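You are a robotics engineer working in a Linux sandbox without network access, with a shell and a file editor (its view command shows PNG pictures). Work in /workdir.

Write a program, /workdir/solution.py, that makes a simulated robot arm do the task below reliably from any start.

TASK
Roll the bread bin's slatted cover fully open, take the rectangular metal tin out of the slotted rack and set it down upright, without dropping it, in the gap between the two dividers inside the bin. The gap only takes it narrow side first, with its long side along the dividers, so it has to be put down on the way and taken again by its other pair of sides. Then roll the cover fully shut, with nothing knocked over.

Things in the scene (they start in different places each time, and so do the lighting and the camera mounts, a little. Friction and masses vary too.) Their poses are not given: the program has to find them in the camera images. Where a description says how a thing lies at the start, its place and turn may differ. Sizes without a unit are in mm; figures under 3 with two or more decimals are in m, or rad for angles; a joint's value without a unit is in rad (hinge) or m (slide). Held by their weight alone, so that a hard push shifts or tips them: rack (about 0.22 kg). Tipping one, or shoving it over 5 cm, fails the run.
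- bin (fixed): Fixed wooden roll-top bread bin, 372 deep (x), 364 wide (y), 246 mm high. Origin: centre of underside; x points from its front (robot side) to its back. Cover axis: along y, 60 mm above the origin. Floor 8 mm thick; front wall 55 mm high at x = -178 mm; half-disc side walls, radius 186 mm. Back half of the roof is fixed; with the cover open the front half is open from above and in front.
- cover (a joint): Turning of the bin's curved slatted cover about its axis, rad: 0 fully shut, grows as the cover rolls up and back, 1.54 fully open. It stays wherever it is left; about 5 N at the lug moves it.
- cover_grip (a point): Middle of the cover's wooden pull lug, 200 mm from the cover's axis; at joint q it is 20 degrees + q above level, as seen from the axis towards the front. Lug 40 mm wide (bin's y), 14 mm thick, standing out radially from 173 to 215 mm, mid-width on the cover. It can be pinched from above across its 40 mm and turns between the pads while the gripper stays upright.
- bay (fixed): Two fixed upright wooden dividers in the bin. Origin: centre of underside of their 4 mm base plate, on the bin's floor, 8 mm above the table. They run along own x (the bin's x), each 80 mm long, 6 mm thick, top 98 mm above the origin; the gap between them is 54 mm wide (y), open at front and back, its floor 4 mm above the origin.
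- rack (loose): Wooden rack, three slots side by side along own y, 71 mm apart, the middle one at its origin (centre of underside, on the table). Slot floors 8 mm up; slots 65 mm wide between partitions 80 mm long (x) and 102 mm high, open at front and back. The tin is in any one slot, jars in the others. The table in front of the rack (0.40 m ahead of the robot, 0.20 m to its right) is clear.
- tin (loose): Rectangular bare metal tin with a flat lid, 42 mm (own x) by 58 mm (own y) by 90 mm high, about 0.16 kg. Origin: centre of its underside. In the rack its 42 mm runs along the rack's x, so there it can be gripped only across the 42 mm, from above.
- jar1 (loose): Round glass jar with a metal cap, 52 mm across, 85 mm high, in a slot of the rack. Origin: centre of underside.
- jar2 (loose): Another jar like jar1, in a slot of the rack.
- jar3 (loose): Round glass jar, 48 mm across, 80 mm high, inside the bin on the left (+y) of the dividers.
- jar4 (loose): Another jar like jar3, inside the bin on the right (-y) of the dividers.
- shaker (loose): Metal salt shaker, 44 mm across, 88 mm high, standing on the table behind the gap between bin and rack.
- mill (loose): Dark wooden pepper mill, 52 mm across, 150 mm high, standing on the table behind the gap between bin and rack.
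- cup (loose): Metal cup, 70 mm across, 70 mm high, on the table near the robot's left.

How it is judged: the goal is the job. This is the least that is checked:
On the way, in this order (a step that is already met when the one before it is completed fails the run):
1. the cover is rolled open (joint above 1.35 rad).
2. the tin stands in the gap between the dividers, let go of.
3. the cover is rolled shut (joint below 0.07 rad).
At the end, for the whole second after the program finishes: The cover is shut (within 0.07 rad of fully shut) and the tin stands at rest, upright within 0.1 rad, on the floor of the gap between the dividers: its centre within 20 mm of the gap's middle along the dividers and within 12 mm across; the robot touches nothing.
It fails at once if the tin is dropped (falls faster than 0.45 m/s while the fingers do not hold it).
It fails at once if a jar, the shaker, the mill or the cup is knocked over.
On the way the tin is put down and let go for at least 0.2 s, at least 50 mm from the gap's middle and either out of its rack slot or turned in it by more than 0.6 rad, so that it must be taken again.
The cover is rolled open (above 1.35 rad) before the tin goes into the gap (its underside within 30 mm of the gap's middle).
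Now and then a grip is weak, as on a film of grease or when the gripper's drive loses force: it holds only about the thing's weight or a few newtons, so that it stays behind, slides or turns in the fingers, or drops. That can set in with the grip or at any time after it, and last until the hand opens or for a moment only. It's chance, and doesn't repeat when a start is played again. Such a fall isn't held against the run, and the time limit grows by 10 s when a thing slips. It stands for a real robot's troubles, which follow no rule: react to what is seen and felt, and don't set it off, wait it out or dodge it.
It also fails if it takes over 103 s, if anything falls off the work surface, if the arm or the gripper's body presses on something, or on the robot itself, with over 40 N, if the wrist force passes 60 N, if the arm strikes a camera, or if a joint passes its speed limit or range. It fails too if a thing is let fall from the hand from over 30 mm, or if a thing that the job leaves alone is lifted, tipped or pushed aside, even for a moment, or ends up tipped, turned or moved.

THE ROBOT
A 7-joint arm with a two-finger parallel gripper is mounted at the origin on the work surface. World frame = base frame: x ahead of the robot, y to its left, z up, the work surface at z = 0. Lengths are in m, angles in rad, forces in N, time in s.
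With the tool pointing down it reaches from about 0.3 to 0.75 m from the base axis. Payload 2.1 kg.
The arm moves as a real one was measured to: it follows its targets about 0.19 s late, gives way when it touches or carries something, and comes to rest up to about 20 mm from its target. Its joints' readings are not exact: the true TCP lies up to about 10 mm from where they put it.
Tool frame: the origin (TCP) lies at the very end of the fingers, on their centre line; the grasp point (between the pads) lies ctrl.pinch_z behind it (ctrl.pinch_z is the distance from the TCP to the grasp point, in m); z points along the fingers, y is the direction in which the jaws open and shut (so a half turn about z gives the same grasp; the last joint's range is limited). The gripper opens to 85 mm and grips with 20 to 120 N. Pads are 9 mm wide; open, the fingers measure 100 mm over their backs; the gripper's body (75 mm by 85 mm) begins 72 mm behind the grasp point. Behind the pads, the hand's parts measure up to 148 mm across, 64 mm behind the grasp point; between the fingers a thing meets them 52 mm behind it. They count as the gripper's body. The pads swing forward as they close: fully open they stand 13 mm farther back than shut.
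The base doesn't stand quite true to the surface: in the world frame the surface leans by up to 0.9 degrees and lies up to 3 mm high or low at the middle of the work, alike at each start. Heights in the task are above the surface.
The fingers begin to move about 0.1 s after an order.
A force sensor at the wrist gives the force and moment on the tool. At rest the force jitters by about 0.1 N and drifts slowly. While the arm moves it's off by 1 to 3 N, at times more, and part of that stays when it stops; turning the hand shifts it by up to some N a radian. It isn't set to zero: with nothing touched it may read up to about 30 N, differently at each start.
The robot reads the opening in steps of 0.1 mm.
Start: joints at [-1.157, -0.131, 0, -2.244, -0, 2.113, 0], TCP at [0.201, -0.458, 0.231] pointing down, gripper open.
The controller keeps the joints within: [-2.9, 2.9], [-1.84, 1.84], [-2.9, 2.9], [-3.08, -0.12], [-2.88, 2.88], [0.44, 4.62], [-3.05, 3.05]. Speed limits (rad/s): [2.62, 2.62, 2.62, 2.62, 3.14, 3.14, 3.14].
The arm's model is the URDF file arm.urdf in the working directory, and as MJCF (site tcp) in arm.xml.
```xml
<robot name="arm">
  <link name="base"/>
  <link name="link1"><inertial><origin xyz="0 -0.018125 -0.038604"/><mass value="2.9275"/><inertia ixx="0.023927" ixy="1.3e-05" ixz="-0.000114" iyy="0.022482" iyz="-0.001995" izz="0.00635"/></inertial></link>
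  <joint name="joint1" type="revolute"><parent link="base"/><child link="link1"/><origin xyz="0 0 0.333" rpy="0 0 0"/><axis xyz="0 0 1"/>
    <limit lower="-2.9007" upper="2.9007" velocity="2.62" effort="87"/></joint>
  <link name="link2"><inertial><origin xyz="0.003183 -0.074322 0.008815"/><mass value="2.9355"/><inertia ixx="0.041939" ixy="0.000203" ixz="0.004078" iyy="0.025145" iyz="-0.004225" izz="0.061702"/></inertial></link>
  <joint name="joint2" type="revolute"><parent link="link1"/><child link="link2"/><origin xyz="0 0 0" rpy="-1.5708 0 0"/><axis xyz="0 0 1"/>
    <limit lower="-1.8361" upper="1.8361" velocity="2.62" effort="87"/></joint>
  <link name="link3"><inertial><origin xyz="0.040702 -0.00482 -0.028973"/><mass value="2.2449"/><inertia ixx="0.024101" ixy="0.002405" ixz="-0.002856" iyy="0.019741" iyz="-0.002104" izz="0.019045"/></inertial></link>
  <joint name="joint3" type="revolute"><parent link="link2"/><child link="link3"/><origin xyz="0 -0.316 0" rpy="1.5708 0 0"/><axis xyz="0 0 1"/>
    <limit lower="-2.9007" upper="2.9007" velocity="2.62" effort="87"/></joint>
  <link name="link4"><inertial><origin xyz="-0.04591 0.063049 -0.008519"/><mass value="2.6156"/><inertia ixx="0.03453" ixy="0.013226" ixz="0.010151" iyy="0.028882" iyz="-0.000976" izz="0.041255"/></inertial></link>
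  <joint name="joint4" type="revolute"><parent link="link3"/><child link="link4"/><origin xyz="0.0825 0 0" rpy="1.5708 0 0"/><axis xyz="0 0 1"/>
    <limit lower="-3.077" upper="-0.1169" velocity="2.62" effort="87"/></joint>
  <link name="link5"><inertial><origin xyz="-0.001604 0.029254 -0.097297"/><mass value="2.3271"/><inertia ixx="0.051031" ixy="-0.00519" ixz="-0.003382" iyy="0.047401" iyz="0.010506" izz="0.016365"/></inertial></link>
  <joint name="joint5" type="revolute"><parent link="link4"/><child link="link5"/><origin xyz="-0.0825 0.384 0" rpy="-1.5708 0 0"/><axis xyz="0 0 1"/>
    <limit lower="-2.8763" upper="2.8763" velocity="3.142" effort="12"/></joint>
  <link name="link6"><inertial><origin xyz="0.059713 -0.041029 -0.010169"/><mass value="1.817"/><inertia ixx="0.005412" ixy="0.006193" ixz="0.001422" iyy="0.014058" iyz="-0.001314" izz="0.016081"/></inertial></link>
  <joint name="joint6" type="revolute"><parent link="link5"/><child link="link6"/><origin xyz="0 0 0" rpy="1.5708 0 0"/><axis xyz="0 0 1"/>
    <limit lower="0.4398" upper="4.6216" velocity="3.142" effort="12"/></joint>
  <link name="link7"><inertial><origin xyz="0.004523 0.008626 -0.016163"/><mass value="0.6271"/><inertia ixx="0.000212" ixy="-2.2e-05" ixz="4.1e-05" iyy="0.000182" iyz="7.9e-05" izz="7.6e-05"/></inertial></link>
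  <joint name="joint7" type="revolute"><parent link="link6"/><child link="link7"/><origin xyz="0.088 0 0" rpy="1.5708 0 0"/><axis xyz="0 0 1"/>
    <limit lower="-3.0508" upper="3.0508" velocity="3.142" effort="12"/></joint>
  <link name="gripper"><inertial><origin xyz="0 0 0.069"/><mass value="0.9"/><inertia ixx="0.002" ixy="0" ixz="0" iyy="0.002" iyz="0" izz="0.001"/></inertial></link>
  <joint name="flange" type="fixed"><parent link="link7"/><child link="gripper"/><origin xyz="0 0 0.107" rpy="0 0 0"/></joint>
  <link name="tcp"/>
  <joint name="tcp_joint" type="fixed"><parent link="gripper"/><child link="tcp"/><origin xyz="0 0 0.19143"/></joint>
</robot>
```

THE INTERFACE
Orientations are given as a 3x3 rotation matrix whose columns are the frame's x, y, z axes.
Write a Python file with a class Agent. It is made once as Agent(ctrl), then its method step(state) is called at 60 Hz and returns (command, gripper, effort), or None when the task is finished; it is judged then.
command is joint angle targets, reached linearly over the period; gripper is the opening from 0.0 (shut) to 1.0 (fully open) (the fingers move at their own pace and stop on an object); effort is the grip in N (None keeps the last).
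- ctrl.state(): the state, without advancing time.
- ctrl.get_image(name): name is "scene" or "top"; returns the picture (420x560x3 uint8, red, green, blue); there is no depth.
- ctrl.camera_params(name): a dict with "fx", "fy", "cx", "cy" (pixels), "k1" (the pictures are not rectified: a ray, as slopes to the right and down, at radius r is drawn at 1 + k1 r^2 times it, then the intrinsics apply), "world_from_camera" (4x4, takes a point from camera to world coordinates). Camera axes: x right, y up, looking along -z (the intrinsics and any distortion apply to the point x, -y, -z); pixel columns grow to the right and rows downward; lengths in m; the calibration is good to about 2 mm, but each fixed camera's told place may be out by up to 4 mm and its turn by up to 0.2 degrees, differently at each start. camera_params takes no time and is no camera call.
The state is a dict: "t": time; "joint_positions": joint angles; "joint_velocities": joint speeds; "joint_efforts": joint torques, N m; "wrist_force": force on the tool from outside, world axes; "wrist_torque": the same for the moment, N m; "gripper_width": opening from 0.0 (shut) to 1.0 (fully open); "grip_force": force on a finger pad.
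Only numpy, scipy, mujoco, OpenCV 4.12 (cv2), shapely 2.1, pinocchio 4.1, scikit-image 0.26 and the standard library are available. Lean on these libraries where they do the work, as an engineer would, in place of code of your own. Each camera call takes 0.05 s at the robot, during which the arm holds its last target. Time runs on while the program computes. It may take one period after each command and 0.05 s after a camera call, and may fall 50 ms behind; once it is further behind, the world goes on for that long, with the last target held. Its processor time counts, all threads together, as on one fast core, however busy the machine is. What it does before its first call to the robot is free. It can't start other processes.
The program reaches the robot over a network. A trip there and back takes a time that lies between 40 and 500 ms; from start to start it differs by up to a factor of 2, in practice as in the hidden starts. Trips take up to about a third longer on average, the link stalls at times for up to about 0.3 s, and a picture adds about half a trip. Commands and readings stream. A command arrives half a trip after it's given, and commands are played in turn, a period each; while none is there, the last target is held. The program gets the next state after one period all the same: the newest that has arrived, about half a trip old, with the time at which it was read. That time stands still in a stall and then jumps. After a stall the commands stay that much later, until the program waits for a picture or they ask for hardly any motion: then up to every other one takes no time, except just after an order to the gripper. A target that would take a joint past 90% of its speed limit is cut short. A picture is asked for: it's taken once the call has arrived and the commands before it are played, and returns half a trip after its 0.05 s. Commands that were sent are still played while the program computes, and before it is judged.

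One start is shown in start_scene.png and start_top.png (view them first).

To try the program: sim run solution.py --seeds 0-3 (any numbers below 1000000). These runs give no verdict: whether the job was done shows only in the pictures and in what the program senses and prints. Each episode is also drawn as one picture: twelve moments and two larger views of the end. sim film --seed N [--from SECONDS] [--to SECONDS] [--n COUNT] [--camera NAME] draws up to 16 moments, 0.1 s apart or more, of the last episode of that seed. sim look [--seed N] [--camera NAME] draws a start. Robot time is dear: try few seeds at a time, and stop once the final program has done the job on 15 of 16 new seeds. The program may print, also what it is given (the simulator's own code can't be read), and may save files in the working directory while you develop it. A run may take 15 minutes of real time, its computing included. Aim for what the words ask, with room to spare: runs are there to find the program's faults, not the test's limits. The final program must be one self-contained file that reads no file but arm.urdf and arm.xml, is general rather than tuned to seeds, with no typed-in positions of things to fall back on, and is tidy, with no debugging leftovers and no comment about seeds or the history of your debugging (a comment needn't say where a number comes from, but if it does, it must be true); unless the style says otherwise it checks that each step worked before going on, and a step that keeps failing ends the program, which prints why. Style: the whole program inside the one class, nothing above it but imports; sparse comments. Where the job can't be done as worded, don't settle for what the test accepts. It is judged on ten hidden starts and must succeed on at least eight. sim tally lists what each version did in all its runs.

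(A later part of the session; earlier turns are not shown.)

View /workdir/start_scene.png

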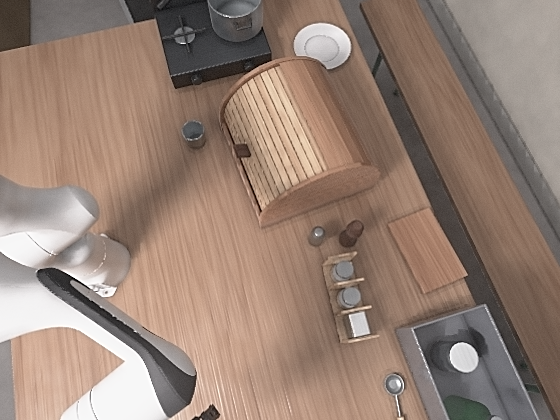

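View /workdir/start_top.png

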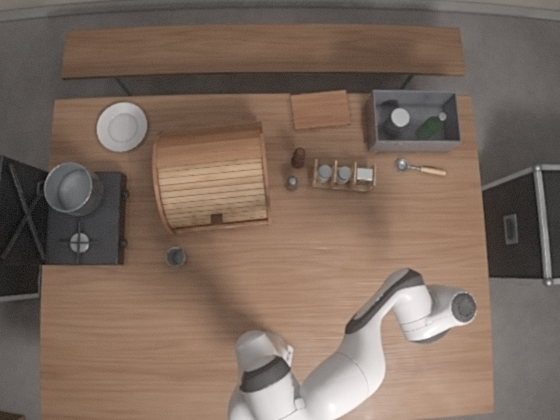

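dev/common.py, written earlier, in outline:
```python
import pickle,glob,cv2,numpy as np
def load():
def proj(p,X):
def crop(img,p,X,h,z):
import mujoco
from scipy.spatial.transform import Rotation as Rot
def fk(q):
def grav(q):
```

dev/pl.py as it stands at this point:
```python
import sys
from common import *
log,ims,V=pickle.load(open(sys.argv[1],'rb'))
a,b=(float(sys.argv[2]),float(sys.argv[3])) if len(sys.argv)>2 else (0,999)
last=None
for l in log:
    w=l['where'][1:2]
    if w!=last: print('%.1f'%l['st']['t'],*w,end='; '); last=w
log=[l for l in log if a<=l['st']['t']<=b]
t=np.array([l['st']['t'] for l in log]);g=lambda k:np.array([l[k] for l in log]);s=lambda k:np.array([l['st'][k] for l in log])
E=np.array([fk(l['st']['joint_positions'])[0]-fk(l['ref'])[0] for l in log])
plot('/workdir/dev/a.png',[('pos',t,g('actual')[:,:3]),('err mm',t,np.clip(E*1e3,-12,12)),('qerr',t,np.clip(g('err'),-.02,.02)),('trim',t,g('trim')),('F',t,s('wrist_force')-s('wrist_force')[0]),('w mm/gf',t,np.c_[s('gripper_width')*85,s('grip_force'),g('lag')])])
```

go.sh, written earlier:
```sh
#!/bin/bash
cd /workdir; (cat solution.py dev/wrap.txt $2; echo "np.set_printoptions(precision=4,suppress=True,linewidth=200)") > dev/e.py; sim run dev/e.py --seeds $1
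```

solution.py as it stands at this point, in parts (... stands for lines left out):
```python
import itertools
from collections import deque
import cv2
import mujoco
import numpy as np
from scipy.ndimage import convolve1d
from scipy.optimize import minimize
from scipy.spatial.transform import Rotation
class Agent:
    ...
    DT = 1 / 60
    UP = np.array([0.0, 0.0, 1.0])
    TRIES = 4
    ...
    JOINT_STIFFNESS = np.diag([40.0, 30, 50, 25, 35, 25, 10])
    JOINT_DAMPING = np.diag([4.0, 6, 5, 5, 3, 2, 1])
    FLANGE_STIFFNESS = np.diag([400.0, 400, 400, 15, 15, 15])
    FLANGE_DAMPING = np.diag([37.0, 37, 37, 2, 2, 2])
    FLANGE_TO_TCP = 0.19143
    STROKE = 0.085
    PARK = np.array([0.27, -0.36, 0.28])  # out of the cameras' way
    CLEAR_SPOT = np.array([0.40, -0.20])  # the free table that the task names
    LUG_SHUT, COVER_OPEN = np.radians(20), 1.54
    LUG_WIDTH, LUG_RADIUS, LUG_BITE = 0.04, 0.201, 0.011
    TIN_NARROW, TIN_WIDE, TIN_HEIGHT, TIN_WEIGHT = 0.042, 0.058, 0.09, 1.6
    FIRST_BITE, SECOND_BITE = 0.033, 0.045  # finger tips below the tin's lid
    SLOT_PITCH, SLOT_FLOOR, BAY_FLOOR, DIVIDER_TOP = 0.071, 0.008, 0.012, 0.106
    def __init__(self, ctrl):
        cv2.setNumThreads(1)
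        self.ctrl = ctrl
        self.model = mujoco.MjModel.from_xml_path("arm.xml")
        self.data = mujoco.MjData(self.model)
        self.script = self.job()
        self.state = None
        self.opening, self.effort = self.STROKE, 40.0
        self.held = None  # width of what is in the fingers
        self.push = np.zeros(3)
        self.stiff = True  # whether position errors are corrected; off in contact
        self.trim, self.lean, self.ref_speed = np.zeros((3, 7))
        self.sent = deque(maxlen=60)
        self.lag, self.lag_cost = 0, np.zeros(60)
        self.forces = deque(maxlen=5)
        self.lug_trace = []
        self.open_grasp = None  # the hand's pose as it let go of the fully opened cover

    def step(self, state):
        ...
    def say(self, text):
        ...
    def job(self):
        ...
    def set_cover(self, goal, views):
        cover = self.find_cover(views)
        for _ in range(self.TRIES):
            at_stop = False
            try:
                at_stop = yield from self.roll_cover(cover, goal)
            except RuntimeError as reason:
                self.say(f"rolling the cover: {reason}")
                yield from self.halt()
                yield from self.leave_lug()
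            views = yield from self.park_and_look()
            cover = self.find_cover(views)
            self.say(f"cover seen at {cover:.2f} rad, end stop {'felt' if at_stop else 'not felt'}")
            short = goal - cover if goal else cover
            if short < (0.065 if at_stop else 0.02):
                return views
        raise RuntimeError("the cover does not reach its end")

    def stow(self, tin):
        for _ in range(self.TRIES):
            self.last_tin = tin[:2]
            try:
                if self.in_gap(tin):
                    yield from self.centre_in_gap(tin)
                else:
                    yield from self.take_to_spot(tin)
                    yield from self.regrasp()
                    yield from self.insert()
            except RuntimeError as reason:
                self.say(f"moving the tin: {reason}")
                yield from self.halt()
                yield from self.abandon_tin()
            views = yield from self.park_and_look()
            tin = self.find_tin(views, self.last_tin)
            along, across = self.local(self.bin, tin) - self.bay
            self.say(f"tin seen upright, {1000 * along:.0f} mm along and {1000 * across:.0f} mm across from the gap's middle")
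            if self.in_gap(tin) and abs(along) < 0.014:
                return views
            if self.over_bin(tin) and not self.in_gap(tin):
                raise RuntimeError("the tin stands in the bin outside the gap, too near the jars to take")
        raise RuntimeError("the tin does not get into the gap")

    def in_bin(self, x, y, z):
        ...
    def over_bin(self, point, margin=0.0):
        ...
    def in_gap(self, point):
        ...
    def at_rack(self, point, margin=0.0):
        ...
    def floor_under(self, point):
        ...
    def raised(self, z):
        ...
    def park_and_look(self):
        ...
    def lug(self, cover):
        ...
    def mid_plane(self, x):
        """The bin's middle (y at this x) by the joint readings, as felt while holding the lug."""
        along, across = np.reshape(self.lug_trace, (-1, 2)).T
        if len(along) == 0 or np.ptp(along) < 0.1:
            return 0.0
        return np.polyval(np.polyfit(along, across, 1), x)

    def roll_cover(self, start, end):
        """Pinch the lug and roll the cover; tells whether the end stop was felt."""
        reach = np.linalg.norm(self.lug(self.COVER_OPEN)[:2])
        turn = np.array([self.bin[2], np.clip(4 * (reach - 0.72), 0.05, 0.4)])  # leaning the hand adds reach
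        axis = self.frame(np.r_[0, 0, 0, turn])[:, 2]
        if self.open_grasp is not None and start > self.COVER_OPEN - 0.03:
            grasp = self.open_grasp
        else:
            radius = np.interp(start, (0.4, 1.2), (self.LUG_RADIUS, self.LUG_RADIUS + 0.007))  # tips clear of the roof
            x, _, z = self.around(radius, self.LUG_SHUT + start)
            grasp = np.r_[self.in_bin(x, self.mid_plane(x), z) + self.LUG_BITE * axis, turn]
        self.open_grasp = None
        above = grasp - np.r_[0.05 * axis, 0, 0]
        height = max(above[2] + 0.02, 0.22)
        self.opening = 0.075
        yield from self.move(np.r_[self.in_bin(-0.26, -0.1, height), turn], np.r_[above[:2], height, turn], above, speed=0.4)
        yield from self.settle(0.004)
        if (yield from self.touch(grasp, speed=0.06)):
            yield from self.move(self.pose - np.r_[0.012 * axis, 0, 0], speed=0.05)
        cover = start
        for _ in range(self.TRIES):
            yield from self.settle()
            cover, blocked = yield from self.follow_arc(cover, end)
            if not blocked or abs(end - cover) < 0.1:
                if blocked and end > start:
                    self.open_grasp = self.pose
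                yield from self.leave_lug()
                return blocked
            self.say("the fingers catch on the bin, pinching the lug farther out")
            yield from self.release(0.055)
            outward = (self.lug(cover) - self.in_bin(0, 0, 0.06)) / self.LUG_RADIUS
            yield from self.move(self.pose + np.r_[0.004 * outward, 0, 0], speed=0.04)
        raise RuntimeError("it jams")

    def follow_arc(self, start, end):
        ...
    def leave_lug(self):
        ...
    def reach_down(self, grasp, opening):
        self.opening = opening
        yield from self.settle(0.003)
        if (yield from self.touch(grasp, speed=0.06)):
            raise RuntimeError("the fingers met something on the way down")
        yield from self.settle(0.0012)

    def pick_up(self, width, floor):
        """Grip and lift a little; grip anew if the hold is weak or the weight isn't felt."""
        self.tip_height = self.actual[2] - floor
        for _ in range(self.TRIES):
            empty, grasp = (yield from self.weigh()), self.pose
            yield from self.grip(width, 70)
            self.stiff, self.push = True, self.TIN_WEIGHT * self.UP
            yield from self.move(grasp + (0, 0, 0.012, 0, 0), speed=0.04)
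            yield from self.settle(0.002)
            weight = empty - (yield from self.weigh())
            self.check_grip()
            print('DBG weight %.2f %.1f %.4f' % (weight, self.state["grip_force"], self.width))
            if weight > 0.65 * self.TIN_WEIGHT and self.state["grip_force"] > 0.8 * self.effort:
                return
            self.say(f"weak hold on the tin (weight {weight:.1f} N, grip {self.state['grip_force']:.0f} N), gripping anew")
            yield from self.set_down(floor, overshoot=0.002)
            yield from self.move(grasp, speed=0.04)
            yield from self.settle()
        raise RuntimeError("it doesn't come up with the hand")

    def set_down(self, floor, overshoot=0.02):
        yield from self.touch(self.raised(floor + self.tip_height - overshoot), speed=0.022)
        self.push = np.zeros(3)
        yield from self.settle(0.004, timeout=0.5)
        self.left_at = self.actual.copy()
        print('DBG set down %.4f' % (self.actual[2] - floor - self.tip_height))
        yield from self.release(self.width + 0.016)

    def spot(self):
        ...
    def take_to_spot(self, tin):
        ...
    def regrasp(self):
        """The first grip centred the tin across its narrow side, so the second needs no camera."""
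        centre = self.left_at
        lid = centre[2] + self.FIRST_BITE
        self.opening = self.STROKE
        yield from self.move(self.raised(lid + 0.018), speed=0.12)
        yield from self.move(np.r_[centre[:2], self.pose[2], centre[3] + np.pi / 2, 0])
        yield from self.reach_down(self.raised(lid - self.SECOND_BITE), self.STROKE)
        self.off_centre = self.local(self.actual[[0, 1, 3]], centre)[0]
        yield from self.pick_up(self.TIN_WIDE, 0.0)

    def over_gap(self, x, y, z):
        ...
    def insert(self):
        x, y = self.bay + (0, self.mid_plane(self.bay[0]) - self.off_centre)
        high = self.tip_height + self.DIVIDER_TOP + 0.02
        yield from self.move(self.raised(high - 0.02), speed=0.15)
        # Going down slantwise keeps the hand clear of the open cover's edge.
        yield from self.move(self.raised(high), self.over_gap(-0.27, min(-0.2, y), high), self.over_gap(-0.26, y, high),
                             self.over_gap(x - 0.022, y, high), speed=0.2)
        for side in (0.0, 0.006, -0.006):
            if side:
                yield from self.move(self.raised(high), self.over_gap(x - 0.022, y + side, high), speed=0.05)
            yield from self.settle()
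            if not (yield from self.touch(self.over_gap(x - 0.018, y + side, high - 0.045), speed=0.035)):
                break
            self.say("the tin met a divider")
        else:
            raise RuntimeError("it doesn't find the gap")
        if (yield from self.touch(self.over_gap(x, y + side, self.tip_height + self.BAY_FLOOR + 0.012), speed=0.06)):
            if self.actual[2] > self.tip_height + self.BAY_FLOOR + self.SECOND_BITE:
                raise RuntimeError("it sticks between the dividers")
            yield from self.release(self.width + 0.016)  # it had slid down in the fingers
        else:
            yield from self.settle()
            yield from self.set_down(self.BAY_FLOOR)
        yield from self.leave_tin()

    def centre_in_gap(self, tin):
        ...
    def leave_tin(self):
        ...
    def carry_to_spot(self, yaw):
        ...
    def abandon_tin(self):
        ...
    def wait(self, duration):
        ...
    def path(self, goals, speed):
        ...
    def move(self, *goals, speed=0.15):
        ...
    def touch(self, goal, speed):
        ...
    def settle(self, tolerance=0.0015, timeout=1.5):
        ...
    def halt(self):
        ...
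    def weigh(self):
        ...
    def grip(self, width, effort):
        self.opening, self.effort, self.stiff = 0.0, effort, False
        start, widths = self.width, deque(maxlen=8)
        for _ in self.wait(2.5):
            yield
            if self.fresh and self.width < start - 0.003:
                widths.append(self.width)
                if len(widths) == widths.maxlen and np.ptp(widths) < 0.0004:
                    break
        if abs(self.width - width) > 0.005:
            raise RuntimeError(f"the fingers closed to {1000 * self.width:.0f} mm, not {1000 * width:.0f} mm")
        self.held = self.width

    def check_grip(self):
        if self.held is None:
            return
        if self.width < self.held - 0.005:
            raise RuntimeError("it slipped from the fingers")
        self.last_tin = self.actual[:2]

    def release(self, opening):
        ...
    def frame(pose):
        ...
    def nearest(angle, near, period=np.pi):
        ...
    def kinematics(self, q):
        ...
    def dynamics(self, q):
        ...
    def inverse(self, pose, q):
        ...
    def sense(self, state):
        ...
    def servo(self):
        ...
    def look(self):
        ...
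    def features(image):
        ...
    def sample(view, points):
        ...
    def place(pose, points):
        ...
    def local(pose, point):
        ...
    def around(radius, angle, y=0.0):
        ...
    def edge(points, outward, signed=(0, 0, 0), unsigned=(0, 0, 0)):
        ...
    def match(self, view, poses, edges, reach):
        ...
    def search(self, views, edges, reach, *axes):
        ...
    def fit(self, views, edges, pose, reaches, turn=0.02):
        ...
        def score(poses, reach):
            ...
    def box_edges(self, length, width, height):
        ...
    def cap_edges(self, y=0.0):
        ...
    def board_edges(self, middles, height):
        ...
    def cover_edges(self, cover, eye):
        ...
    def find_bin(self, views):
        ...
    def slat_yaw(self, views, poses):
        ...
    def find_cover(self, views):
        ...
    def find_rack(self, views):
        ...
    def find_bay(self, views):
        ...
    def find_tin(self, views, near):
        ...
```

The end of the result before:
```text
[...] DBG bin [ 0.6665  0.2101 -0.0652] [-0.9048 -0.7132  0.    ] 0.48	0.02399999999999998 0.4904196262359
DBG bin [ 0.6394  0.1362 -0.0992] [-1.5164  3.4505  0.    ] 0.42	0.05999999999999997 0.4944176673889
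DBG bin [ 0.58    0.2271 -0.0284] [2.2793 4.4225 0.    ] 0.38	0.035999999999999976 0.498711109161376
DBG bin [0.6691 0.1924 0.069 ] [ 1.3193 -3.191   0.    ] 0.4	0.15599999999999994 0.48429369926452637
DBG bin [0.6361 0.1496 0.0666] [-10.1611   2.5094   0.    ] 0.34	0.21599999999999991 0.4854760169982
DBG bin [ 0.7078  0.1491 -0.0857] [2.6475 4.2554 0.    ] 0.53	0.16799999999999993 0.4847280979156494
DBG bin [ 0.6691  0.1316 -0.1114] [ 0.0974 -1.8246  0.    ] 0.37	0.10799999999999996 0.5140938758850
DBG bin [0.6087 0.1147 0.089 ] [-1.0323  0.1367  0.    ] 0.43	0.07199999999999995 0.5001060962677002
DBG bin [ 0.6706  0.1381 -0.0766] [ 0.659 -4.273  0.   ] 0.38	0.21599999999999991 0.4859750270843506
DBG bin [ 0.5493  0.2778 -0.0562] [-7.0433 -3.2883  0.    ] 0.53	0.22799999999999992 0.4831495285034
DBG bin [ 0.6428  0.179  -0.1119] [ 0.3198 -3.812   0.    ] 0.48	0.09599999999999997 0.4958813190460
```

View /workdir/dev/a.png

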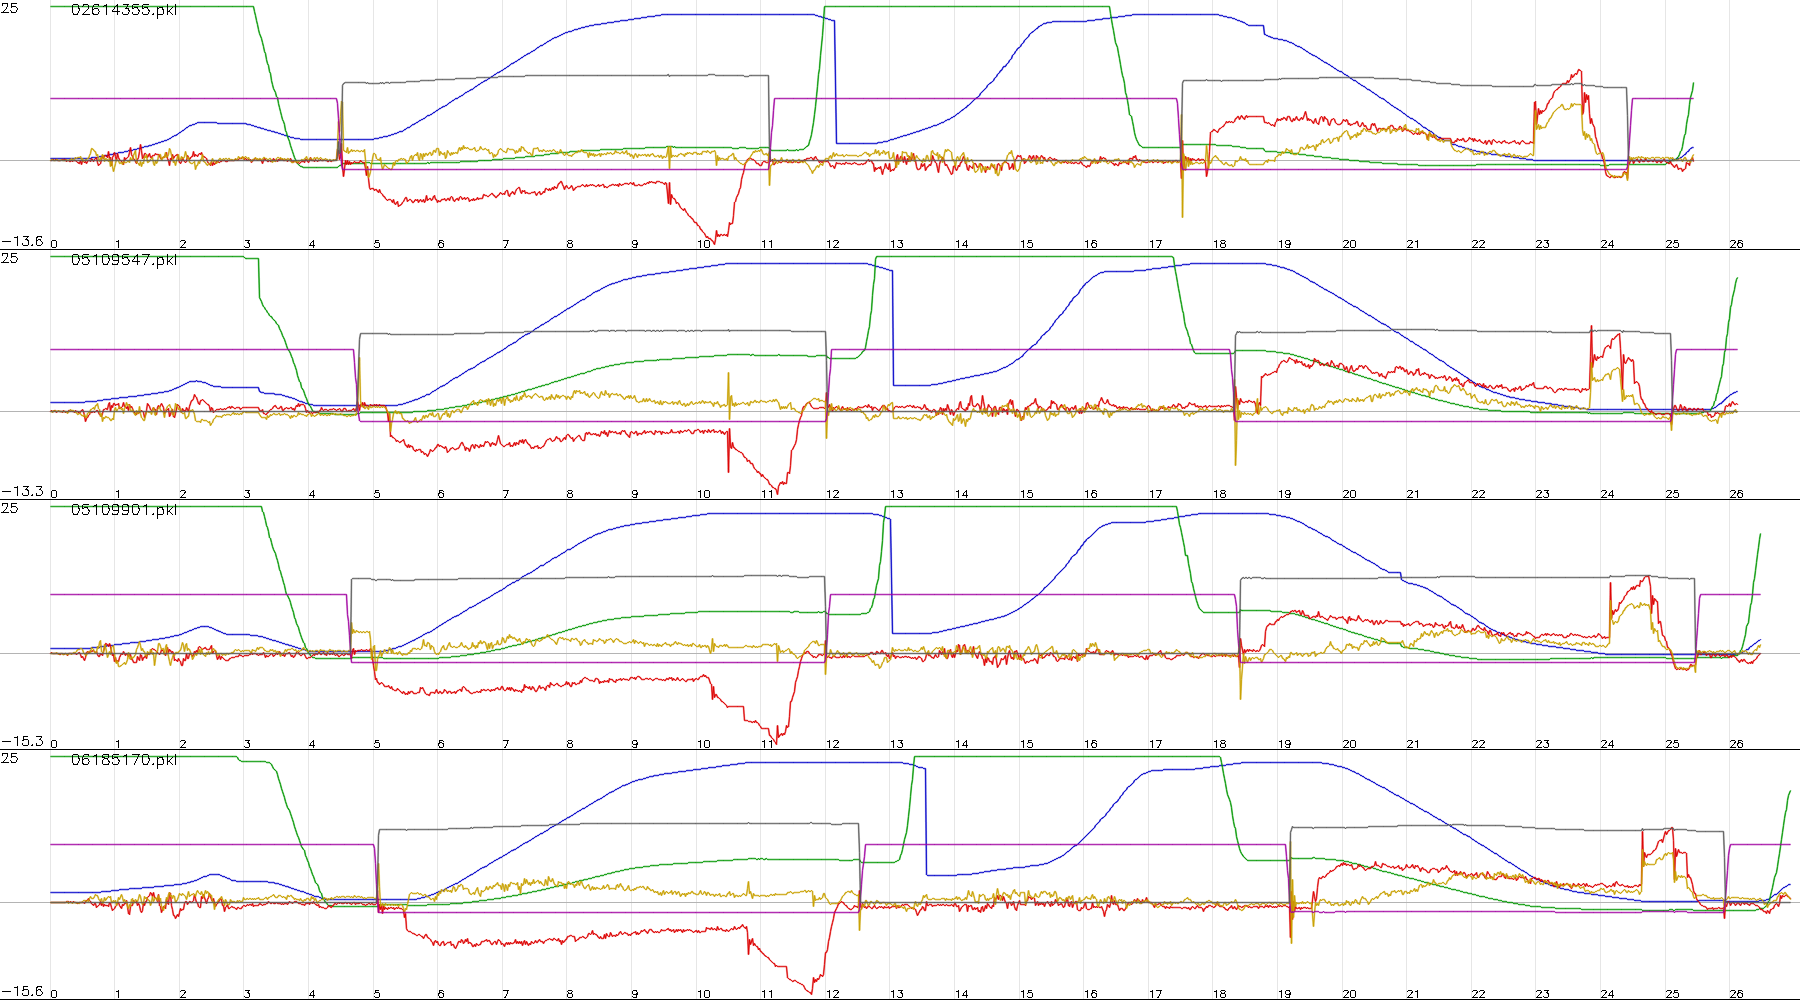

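```bash
cd /workdir; cat > dev/weak.py <<'E'
import sys
from common import *
for f in sys.argv[1:]:
    log=pickle.load(open(f,'rb'))[0]; g=np.array([l['st']['grip_force'] for l in log]); w=np.array([l['st']['gripper_width']*85 for l in log]);o=np.array([l['opening'] for l in log])
    k=np.where(np.diff(np.r_[0,(o==0)*1,0]))[0].reshape(-1,2); out=[]
    for i,j in k:
        on=np.where(g[i:j]>5)[0]
        if len(on)<15: continue
        i+=on[0]+6; G=g[i:j]
        if G.min()<.8*(35 if 'set_cover' in log[i]['where'] else 70):
            a=i+np.argmax(G<.8*G.max()) if G.min()<.8*G.max() else i
            out.append('%s t=%.1f..%.1f weak at %.1f (%s) g %.0f->%.0f->%.0f w %.1f %.1f'%(log[i]['where'][2],log[i]['st']['t'],log[j-1]['st']['t'],log[a]['st']['t'],log[a]['where'][2:],G.max(),G.min(),G[-1],w[i],w[j-1]))
    print(f[-15:],*out,sep='\n   ' )
E
python3 dev/weak.py dev/log/r139* dev/log/r14*
python3 - <<'E'
s=open('solution.py').read()
i=s.index("        if self.open_grasp is not None");j=s.index("        above = grasp - np.r_[0.05 * axis")
s=s[:i]+"        grasp = np.r_[self.pinch_point(start) + start / self.COVER_OPEN * self.open_shift + self.LUG_BITE * axis, turn]\n"+s[j:]
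s=s.replace("                    self.open_grasp = self.pose\n","                    self.open_shift = self.pose[:3] - self.LUG_BITE * axis - self.pinch_point(end)\n")
s=s.replace("        self.open_grasp = None  # the hand's pose as it let go of the fully opened cover\n","        self.open_shift = 0.003 * self.UP  # where the open cover's lug is felt, less where it is seen\n")
s=s.replace('''    def roll_cover(self''','''    def pinch_point(self, cover):
        """Farther out on a raised lug, so that the finger tips will clear the roof."""
        x, _, z = self.around(self.LUG_RADIUS + np.interp(cover, (0, 0.3), (0, 0.004)), self.LUG_SHUT + cover)
        return self.in_bin(x, self.mid_plane(x), z)

    def roll_cover(self''')
s=s.replace('''                self.say(f"rolling the cover: {reason}")
''','''                self.say(f"rolling the cover: {reason}")
                self.open_shift = 0.7 * self.open_shift
''')
open('solution.py','w').write(s)
E
cat > dev/inj.txt <<'E'
_A2 = Agent
class Agent(_A2):
    """fault injection, chosen from a marker file"""
    def __init__(s, ctrl):
        _A2.__init__(s, ctrl); s._mode = open('/workdir/dev/mode').read().split(); s._n = 0; s._done = False
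    def mid_plane(s, x):
        v = _A2.mid_plane(s, x)
        if s._mode[0] == 'bias' and 'insert' in s._log[-1]['where'] + ['insert' if 'pick_up' in s._log[-1]['where'] else ''] and not s._done:
            s._done = True; v += float(s._mode[1])
        return v
    def step(s, st):
        r = _A2.step(s, st)
        if r is not None and s._mode[0] == 'drop' and s._mode[1] in s._log[-1]['where'] and s.held is not None or 0 < s._n < 1e4 and r is not None:
            s._n += 1; k = s._n - float(s._mode[2]) * 60
            if 0 < k < 20: r = (r[0], (s.held or 0.06) / 0.085 + 0.04, r[2])
        return r
E
echo "bias 0.009" > dev/mode; dev/go.sh 3 dev/inj.txt | grep -v "DBG [b]\|DBG rack"; echo "drop insert 1.9" > dev/mode; dev/go.sh 5 dev/inj.txt | grep -v "DBG [b]\|DBG rack"
```

```text
13987992754.pkl
   grip t=5.2..11.4 weak at 5.2 (['grip']) g 33->31->32 w 38.6 38.6
   pick_up t=31.8..41.9 weak at 32.0 (['pick_up', 'move']) g 76->34->34 w 56.3 57.0
   grip t=51.8..58.1 weak at 51.8 (['grip']) g 36->29->30 w 38.2 37.1
13989529998.pkl
   grip t=5.4..11.6 weak at 5.4 (['grip']) g 33->32->32 w 38.7 38.7
   grip t=53.8..60.0 weak at 56.1 ([]) g 39->30->30 w 38.3 37.8
14488726422.pkl
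14499202469.pkl
   take_to_spot t=21.3..28.0 weak at 23.2 (['take_to_spot', 'move']) g 73->26->29 w 39.9 41.0
14510043429.pkl
   take_to_spot t=22.1..24.7 weak at 22.2 (['take_to_spot', 'pick_up', 'move']) g 73->18->19 w 39.9 41.2
14529261581.pkl
   take_to_spot t=24.2..26.9 weak at 24.3 (['take_to_spot', 'pick_up', 'move']) g 73->17->18 w 39.9 41.2
14556282994.pkl
14561954704.pkl
14577158796.pkl
   roll_cover t=70.7..73.9 weak at 72.6 (['roll_cover']) g 43->26->28 w 37.3 32.0
14599233593.pkl
14802614355.pkl
14805109547.pkl
14805109901.pkl
14806185170.pkl
seed 3: stopped at 0.47 s: the program stopped with an error, or used up its computing time (0.47 s)
  peaks (forces smoothed over 0.04 s; joint_speed as a share of its limit): {'wrist_N': 0.06, 'joint_speed': 0.0}
  printed:
    Traceback (most recent call last):
      File "/workdir/dev/e.py", line 818, in step
        r = _A2.step(s, st)
      File "/workdir/dev/e.py", line 799, in step
        r = _Base.step(s, st)
      File "/workdir/dev/e.py", line 61, in step
        next(self.script)
        ~~~~^^^^^^^^^^^^^
      File "/workdir/dev/e.py", line 79, in job
        views = yield from self.set_cover(self.COVER_OPEN, views)
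                ^^^^^^^^^^^^^^^^^^^^^^^^^^^^^^^^^^^^^^^^^^^^^^^^^
      File "/workdir/dev/e.py", line 90, in set_cover
        at_stop = yield from self.roll_cover(cover, goal)
                  ^^^^^^^^^^^^^^^^^^^^^^^^^^^^^^^^^^^^^^^
      File "/workdir/dev/e.py", line 177, in roll_cover
        grasp = np.r_[self.pinch_point(start) + start / self.COVER_OPEN * self.open_shift + self.LUG_BITE * axis, turn]
                      ~~~~~~~~~~~~~~~~^^^^^^^
      File "/workdir/dev/e.py", line 170, in pinch_point
        return self.in_bin(x, self.mid_plane(x), z)
                              ~~~~~~~~~~~~~~^^^
      File "/workdir/dev/e.py", line 814, in mid_plane
        if s._mode[0] == 'bias' and 'insert' in s._log[-1]['where'] + ['insert' if 'pick_up' in s._log[-1]['where'] else ''] and not s._done:
                                                ~~~~~~^^^^
    IndexError: list index out of range
1 run
seed 5: ran (43.12 s, 1.06 s of it while the program computed)
  peaks (forces smoothed over 0.04 s; joint_speed as a share of its limit): {'wrist_N': 12.72, 'joint_speed': 0.47}
  printed:
     16.8 s  cover seen at 1.54 rad, end stop felt
    DBG weight 1.94 73.5 0.0399
    DBG set down 0.0009
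    DBG weight 1.75 75.6 0.0563
     37.0 s  moving the tin: it slipped from the fingers
    DBG tin [0.78 0.84 0.57] [array([-0.2518, -0.26  ]), array([-0.2443, -0.2669])]
     41.0 s  giving up: the tin is not seen upright; it has probably fallen over
    log /workdir/dev/log/r14913046479.pkl
seed 5 drawn, picture: /workdir/pics/film_36_5.png
1 run
```

```bash
cd /workdir; cat > dev/v8.py <<'E'
import sys
from common import *
log,I,V=pickle.load(open(sys.argv[1],'rb'));k=int(sys.argv[2])
print(V['last_tin'])
cv2.imwrite('dev/b.png',np.hstack([crop(im,p,[*V['last_tin'],.05],50,7) for _,n,im,p in I[k:k+2]]))
E
python3 dev/v8.py dev/log/r14913046479.pkl 4
```

View /workdir/dev/b.png

```text
[ 0.37857283 -0.05053059]
```

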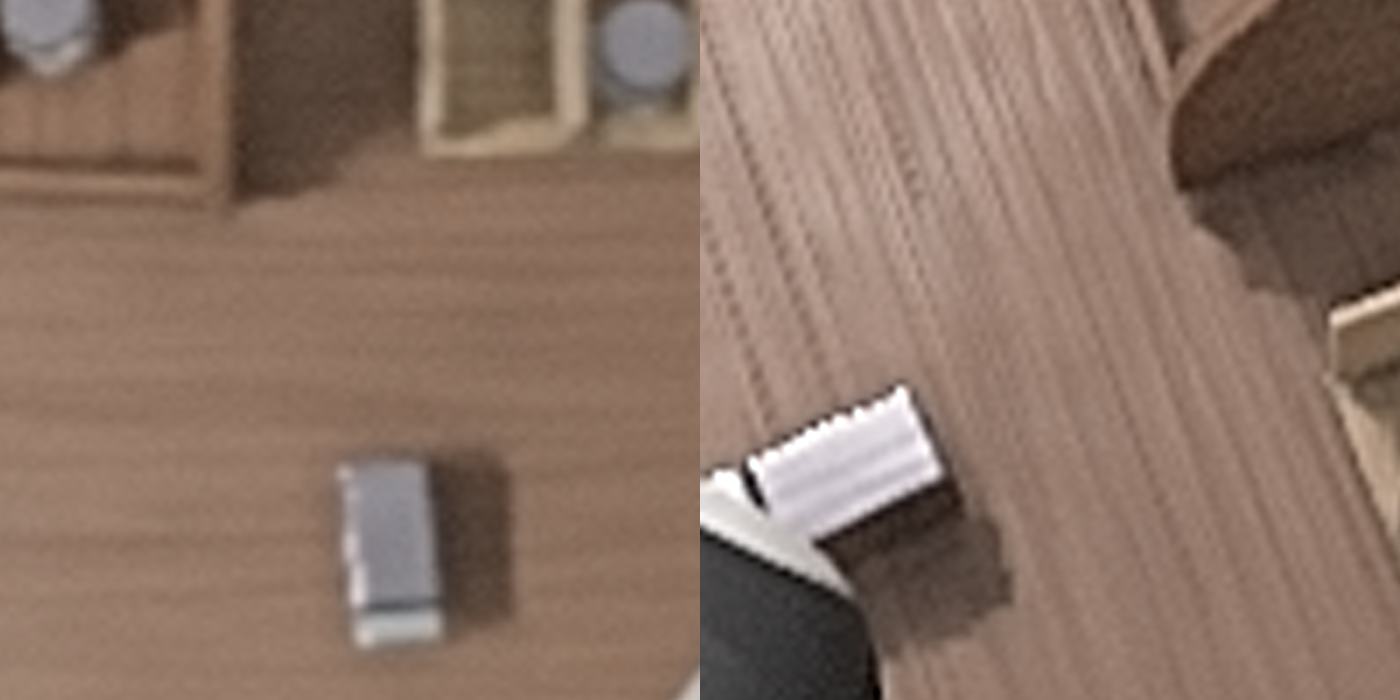

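```bash
cd /workdir; python3 - <<'E'
s=open('solution.py').read()
i=s.index("    def pick_up");j=s.index("    def set_down")
s=s[:i]+'''    def pick_up(self, width, floor, rise=0.0):
        """Grip, weigh and lift; put it back and grip anew if the hold is weak."""
        self.tip_height, grasp = self.actual[2] - floor, self.pose
        hover = grasp + (0, 0, 0.012, 0, 0)
        for _ in range(self.TRIES):
            empty = yield from self.weigh()
            yield from self.grip(width, 70)
            self.stiff, self.push = True, self.TIN_WEIGHT * self.UP
            yield from self.move(hover, speed=0.04)
            yield from self.settle(0.002)
            weight = empty - (yield from self.weigh())
            self.check_grip()
            print('DBG weight %.2f %.1f %.4f' % (weight, self.state["grip_force"], self.width))
            carried = weight > 0.55 * self.TIN_WEIGHT
            if carried and rise and not self.weak:
                yield from self.move(grasp + (0, 0, rise, 0, 0))
                if self.weak:
                    yield from self.move(hover + (0, 0, 0.02, 0, 0), speed=0.1)
            if carried and not self.weak:
                return
            self.say(f"weak hold on the tin (weight {weight:.1f} N, grip {self.state['grip_force']:.0f} N), gripping anew")
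            yield from self.set_down(floor, overshoot=0.002)
            yield from self.move(grasp, speed=0.04)
            yield from self.settle()
        raise RuntimeError("it doesn't come up with the hand")

'''+s[j:]
s=s.replace("yield from self.pick_up(self.TIN_WIDE, 0.0)","yield from self.pick_up(self.TIN_WIDE, 0.0, rise=self.DIVIDER_TOP)")
s=s.replace("        yield from self.move(self.raised(high - 0.02), speed=0.15)\n","")
s=s.replace("        self.held = self.width\n","        self.held, self.weak = self.width, False\n")
s=s.replace('''        self.last_tin = self.actual[:2]

''','''        if not self.weak and self.state["grip_force"] < 0.7 * self.effort:
            self.say(f"the grip sags to {self.state['grip_force']:.0f} N, squeezing harder")
            self.weak, self.effort = True, 1.7 * self.effort
        self.last_held = self.actual[:2]

''').replace("self.last_tin","self.last_held")
open('solution.py','w').write(s)
E
sed -i 's/last_tin/last_held/g' dev/v8.py
cat > dev/inj.txt <<'E'
_A2 = Agent
class Agent(_A2):
    def __init__(s, ctrl):
        _A2.__init__(s, ctrl); s._mode = open('/workdir/dev/mode').read().split(); s._n = 0; s._done = False
    def insert(s):
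        keep = s.bay
        if s._mode[0] == 'bias' and not s._done:
            s._done = True; s.bay = keep + (float(s._mode[2]), float(s._mode[1]))
        try: yield from _A2.insert(s)
        finally: s.bay = keep
    def step(s, st):
        r = _A2.step(s, st)
        if r is not None and s._mode[0] == 'drop' and (s._n or s._mode[1] in s._log[-1]['where'] and s.held is not None):
            s._n += 1; k = s._n - float(s._mode[2]) * 60
            if 0 < k < 12: r = (r[0], (s.held or 0.06) / 0.085 + 0.03, r[2])
        return r
E
F='DBG [b]\|DBG rack\|DBG set\|drawn\|printed\|^1 run'
echo "bias 0.008 -0.016" > dev/mode; dev/go.sh 3 dev/inj.txt | grep -v "$F"; echo "bias -0.018 0" > dev/mode; dev/go.sh 8 dev/inj.txt | grep -v "$F"; echo "drop take_to_spot 3.4" > dev/mode; dev/go.sh 1 dev/inj.txt | grep -v "$F";  echo "drop take_to_spot 0.0" > dev/mode; dev/go.sh 10 dev/inj.txt | grep -v "$F"
```

```text
seed 3: ran (86.42 s, 1.65 s of it while the program computed)
  peaks (forces smoothed over 0.04 s; joint_speed as a share of its limit): {'wrist_N': 14.85, 'joint_speed': 0.69}
     16.1 s  cover seen at 1.54 rad, end stop felt
    DBG weight 1.20 72.8 0.0399
    DBG weight 1.32 75.2 0.0563
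     39.9 s  the tin met a divider
     42.8 s  the tin met a divider
    DBG tin [1.13 0.61 0.5 ] [array([-0.0214,  0.0018]), array([-0.0177,  0.0026])]
     53.6 s  tin seen upright, -20 mm along and 2 mm across from the gap's middle
    DBG weight 1.33 78.4 0.0556
    DBG tin [1.11 0.57 0.62] [array([-0.0043,  0.002 ]), array([-0.002 ,  0.0028])]
     67.8 s  tin seen upright, -3 mm along and 2 mm across from the gap's middle
     84.1 s  cover seen at 0.00 rad, end stop felt
     84.1 s  done
    log /workdir/dev/log/r15032055060.pkl
seed 8: ran (109.3 s, 1.77 s of it while the program computed)
  peaks (forces smoothed over 0.04 s; joint_speed as a share of its limit): {'wrist_N': 13.87, 'joint_speed': 0.69}
     17.3 s  cover seen at 1.54 rad, end stop felt
    DBG weight 1.95 73.2 0.0399
    DBG weight 2.05 75.5 0.0563
     41.7 s  the tin met a divider
     44.4 s  the tin met a divider
     47.2 s  the tin met a divider
     47.2 s  moving the tin: it doesn't find the gap
    DBG tin [1.01 0.59 0.53] [array([-0.2058, -0.3613]), array([-0.2039, -0.3611])]
     58.8 s  tin seen upright, -205 mm along and -361 mm across from the gap's middle
    DBG weight 2.09 73.3 0.0399
     72.3 s  the grip sags to 33 N, squeezing harder
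    DBG weight 2.14 125.8 0.0553
     72.9 s  weak hold on the tin (weight 2.1 N, grip 126 N), gripping anew
    DBG weight 2.08 75.5 0.0563
    DBG tin [0.98 0.62 0.67] [array([-0.0004,  0.0001]), array([-0.0014,  0.0018])]
     91.1 s  tin seen upright, -1 mm along and 1 mm across from the gap's middle
    107.2 s  cover seen at 0.01 rad, end stop felt
    107.2 s  done
    log /workdir/dev/log/r15128320283.pkl
seed 1: ran (31.78 s, 1.05 s of it while the program computed)
  peaks (forces smoothed over 0.04 s; joint_speed as a share of its limit): {'wrist_N': 13.02, 'joint_speed': 0.47}
     16.6 s  cover seen at 1.54 rad, end stop felt
    DBG weight 1.79 73.4 0.0400
     25.6 s  the grip sags to 23 N, squeezing harder
     25.9 s  moving the tin: it slipped from the fingers
    DBG tin [0.65 1.02 0.63] [array([-0.0457, -0.3513]), array([-0.0448, -0.3517])]
     29.5 s  giving up: the tin is not seen upright; it has probably fallen over
    log /workdir/dev/log/r15158817438.pkl
seed 10: ran (73.88 s, 1.27 s of it while the program computed)
  peaks (forces smoothed over 0.04 s; joint_speed as a share of its limit): {'wrist_N': 13.73, 'joint_speed': 0.71}
     16.9 s  cover seen at 1.54 rad, end stop felt
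     22.8 s  the grip sags to 21 N, squeezing harder
    DBG weight 1.70 121.1 0.0386
     23.5 s  weak hold on the tin (weight 1.7 N, grip 121 N), gripping anew
    DBG weight 1.65 72.9 0.0400
    DBG weight 1.56 75.5 0.0563
    DBG tin [1.09 0.54 0.61] [array([-0.0042,  0.0014]), array([-0.0032,  0.002 ])]
     55.2 s  tin seen upright, -4 mm along and 2 mm across from the gap's middle
     71.7 s  cover seen at 0.00 rad, end stop felt
     71.7 s  done
    log /workdir/dev/log/r15224005811.pkl
```

```bash
cd /workdir; python3 dev/v8.py dev/log/r15158817438.pkl 4; python3 dev/pl.py dev/log/r15158817438.pkl 21 28
```

View /workdir/dev/b.png

```bash
cd /workdir; dev/go.sh 11-18 | grep -v 'DBG [bw]\|DBG rack\|drawn\|printed'
```

```text
[ 0.50929176 -0.18396274]
0.0 set_cover; 16.6 stow; 29.5;
```

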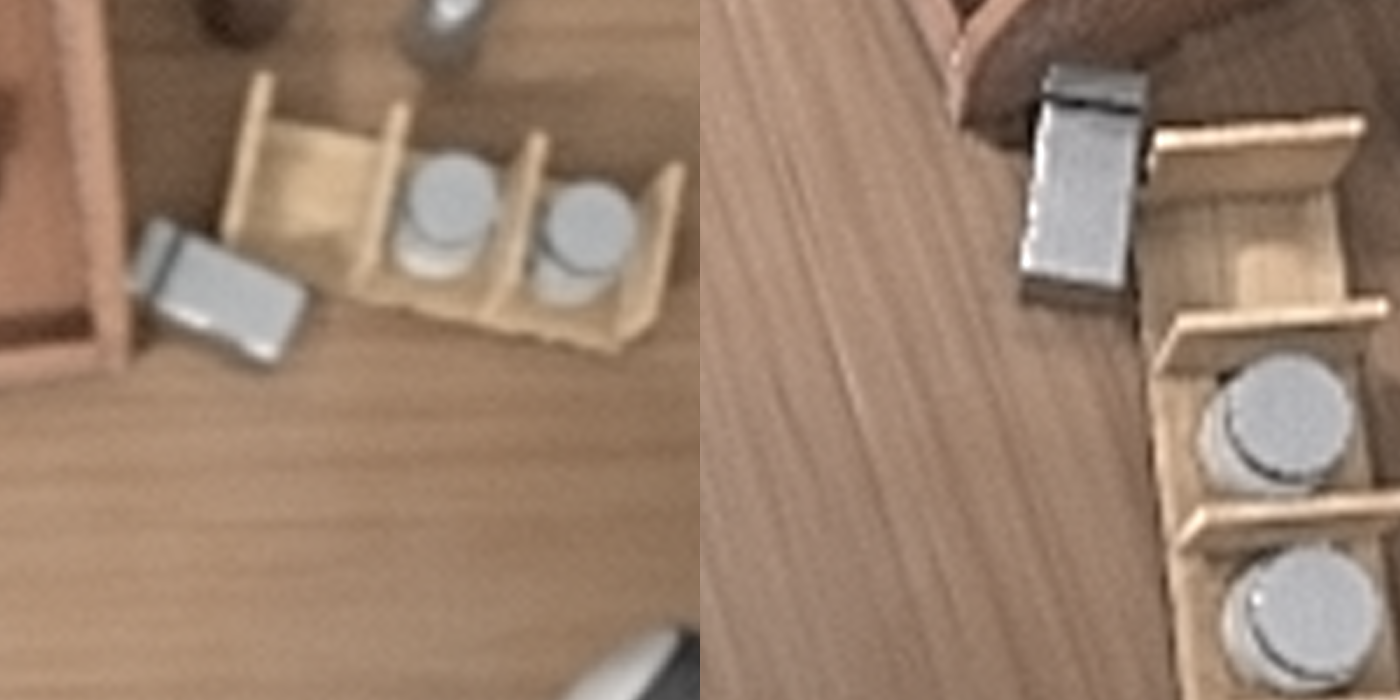

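```text
seed 11: ran (69.56 s, 1.32 s of it while the program computed)
  peaks (forces smoothed over 0.04 s; joint_speed as a share of its limit): {'wrist_N': 14.88, 'joint_speed': 0.7}
     16.8 s  cover seen at 1.54 rad, end stop felt
    DBG set down 0.0006
    DBG set down 0.0011
    DBG tin [0.88 0.5  0.45] [array([-0.0094, -0.0003]), array([-0.0078,  0.0021])]
     49.8 s  tin seen upright, -9 mm along and 1 mm across from the gap's middle
     67.4 s  cover seen at 0.01 rad, end stop felt
     67.4 s  done
    log /workdir/dev/log/r15301820771.pkl
seed 12: ran (68.58 s, 1.3 s of it while the program computed)
  peaks (forces smoothed over 0.04 s; joint_speed as a share of its limit): {'wrist_N': 13.77, 'joint_speed': 0.7}
     16.4 s  cover seen at 1.54 rad, end stop felt
    DBG set down 0.0004
    DBG set down 0.0009
    DBG tin [1.08 0.62 0.63] [array([-0.0028, -0.0004]), array([-0.0024,  0.0003])]
     50.0 s  tin seen upright, -3 mm along and -0 mm across from the gap's middle
     66.5 s  cover seen at 0.01 rad, end stop felt
     66.5 s  done
    log /workdir/dev/log/r15298619331.pkl
seed 13: ran (73.42 s, 1.33 s of it while the program computed)
  peaks (forces smoothed over 0.04 s; joint_speed as a share of its limit): {'wrist_N': 18.38, 'joint_speed': 0.71}
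     17.5 s  cover seen at 1.54 rad, end stop felt
    DBG set down 0.0009
    DBG set down 0.0020
    DBG tin [1.08 0.57 0.62] [array([-0.0058,  0.0004]), array([-0.0024,  0.0024])]
     53.6 s  tin seen upright, -4 mm along and 1 mm across from the gap's middle
     71.2 s  cover seen at 0.02 rad, end stop felt
     71.2 s  done
    log /workdir/dev/log/r15303153263.pkl
seed 14: ran (67.96 s, 1.27 s of it while the program computed)
  peaks (forces smoothed over 0.04 s; joint_speed as a share of its limit): {'wrist_N': 14.17, 'joint_speed': 0.68}
     16.4 s  cover seen at 1.54 rad, end stop felt
    DBG set down 0.0009
    DBG set down 0.0008
    DBG tin [1.   0.57 0.49] [array([-0.0051, -0.0015]), array([-0.0035,  0.0005])]
     49.8 s  tin seen upright, -4 mm along and -1 mm across from the gap's middle
     65.9 s  cover seen at 0.00 rad, end stop felt
     65.9 s  done
    log /workdir/dev/log/r15299576763.pkl
seed 15: ran (68.68 s, 1.27 s of it while the program computed)
  peaks (forces smoothed over 0.04 s; joint_speed as a share of its limit): {'wrist_N': 15.38, 'joint_speed': 0.69}
     17.3 s  cover seen at 1.54 rad, end stop felt
    DBG set down 0.0009
    DBG set down 0.0009
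    DBG tin [1.01 0.6  0.6 ] [array([-0.0045, -0.0006]), array([-0.0054,  0.0003])]
     50.1 s  tin seen upright, -5 mm along and -0 mm across from the gap's middle
     66.7 s  cover seen at 0.01 rad, end stop felt
     66.7 s  done
    log /workdir/dev/log/r15363537648.pkl
seed 16: ran (70.05 s, 1.35 s of it while the program computed)
  peaks (forces smoothed over 0.04 s; joint_speed as a share of its limit): {'wrist_N': 14.25, 'joint_speed': 0.69}
     17.3 s  cover seen at 1.54 rad, end stop felt
    DBG set down 0.0007
    DBG set down 0.0009
    DBG tin [0.94 0.46 0.44] [array([-0.0035, -0.001 ]), array([-0.0027,  0.0016])]
     51.5 s  tin seen upright, -3 mm along and 0 mm across from the gap's middle
     68.0 s  cover seen at 0.02 rad, end stop felt
     68.0 s  done
    log /workdir/dev/log/r15366844112.pkl
seed 17: ran (70.91 s, 1.37 s of it while the program computed)
  peaks (forces smoothed over 0.04 s; joint_speed as a share of its limit): {'wrist_N': 14.98, 'joint_speed': 0.7}
     17.3 s  cover seen at 1.54 rad, end stop felt
    DBG set down 0.0009
    DBG set down 0.0012
    DBG tin [1.07 0.63 0.6 ] [array([-0.0061, -0.0002]), array([-0.0066,  0.0025])]
     52.0 s  tin seen upright, -6 mm along and 1 mm across from the gap's middle
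     68.7 s  cover seen at 0.01 rad, end stop felt
     68.7 s  done
    log /workdir/dev/log/r15370120302.pkl
seed 18: ran (68.19 s, 1.29 s of it while the program computed)
  peaks (forces smoothed over 0.04 s; joint_speed as a share of its limit): {'wrist_N': 13.94, 'joint_speed': 0.71}
     17.4 s  cover seen at 1.54 rad, end stop felt
    DBG set down 0.0008
    DBG set down 0.0014
    DBG tin [1.06 0.58 0.56] [array([-0.003 ,  0.0009]), array([-0.0031,  0.0014])]
     49.7 s  tin seen upright, -3 mm along and 1 mm across from the gap's middle
     66.2 s  cover seen at 0.01 rad, end stop felt
     66.2 s  done
    log /workdir/dev/log/r15368217669.pkl
8 run
```

```bash
cd /workdir; cat > dev/side.py <<'E'
import sys,os,io,contextlib;os.chdir('/workdir');sys.path.insert(0,'/workdir')
from common import *
from solution import Agent
np.set_printoptions(precision=1,suppress=True,linewidth=200)
A=Agent(None);ims=[]
for f in sys.argv[1:]:
    log,I,V=pickle.load(open(f,'rb'));W=lambda k:[(p,A.features(im)) for _,n,im,p in I[k:k+2]]
    E=A.board_edges(.071*np.arange(-1.5,2),.102); x=np.linspace(-.1,.1,5)
    a,b=(A.fit(W(k),E,V['rack'],(.003,.003))[0].mean(0) for k in (0,len(I)-2))
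    out=[]
    for ph in ('take_to_spot','insert'):
        L=[l for l in log if ph in l['where'] and l['st']['grip_force']>5 and 'grip' not in l['where']]
        F=np.array([l['st']['wrist_force'][:2] for l in L]);F=np.c_[[np.convolve(c,np.ones(8)/8,'valid') for c in F.T]].T; out.append(np.abs(F-np.median(F,0)).max(0))
    print(f[-15:],'rack moved',(A.local(a,b)*1e3)[1].round(1),'mm',((b[2]-a[2])*1e3).round(1),'mrad; side force',*out)
    d=np.abs(I[3][2].astype(float)-I[5][2]).mean(2); ims.append(np.clip(d*5,0,255).astype(np.uint8)[20:380,130:430])
cv2.imwrite('dev/a.png',np.vstack([np.hstack(ims[:4]),np.hstack(ims[4:8])]))
E
python3 dev/side.py dev/log/r153* dev/log/r15298* dev/log/r15299* dev/log/r148* dev/log/r139*
```

View /workdir/dev/a.png

```text
15301820771.pkl rack moved -0.3 mm -0.6 mrad; side force [1.  1.1] [1.7 2.2]
15303153263.pkl rack moved 0.1 mm -5.9 mrad; side force [2.  1.2] [1.5 1.8]
15363537648.pkl rack moved -0.2 mm -2.9 mrad; side force [1.8 1.2] [1.1 1.7]
15366844112.pkl rack moved -0.2 mm -1.2 mrad; side force [1.1 1.2] [2.  1.6]
15368217669.pkl rack moved -0.0 mm 2.6 mrad; side force [1.4 0.9] [1.3 1.6]
15370120302.pkl rack moved 0.2 mm 1.1 mrad; side force [1.3 1.1] [1.2 1.6]
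15298619331.pkl rack moved -0.0 mm -3.3 mrad; side force [1.4 0.7] [1.6 1.6]
15299576763.pkl rack moved 0.1 mm -1.4 mrad; side force [1.8 0.9] [1.4 1.2]
14802614355.pkl rack moved 0.2 mm 2.6 mrad; side force [1.  0.9] [1.2 1.4]
14805109547.pkl rack moved 0.1 mm -0.8 mrad; side force [1.7 0.8] [1.4 1.6]
14805109901.pkl rack moved -0.1 mm 0.5 mrad; side force [0.9 1.5] [1.6 1.5]
14806185170.pkl rack moved 0.3 mm -5.2 mrad; side force [1.5 1.7] [1.5 1.4]
13987992754.pkl rack moved 0.1 mm -0.7 mrad; side force [] [1.6 1.2]
13989529998.pkl rack moved 0.2 mm 0.0 mrad; side force [] [1.5 1.7]
```

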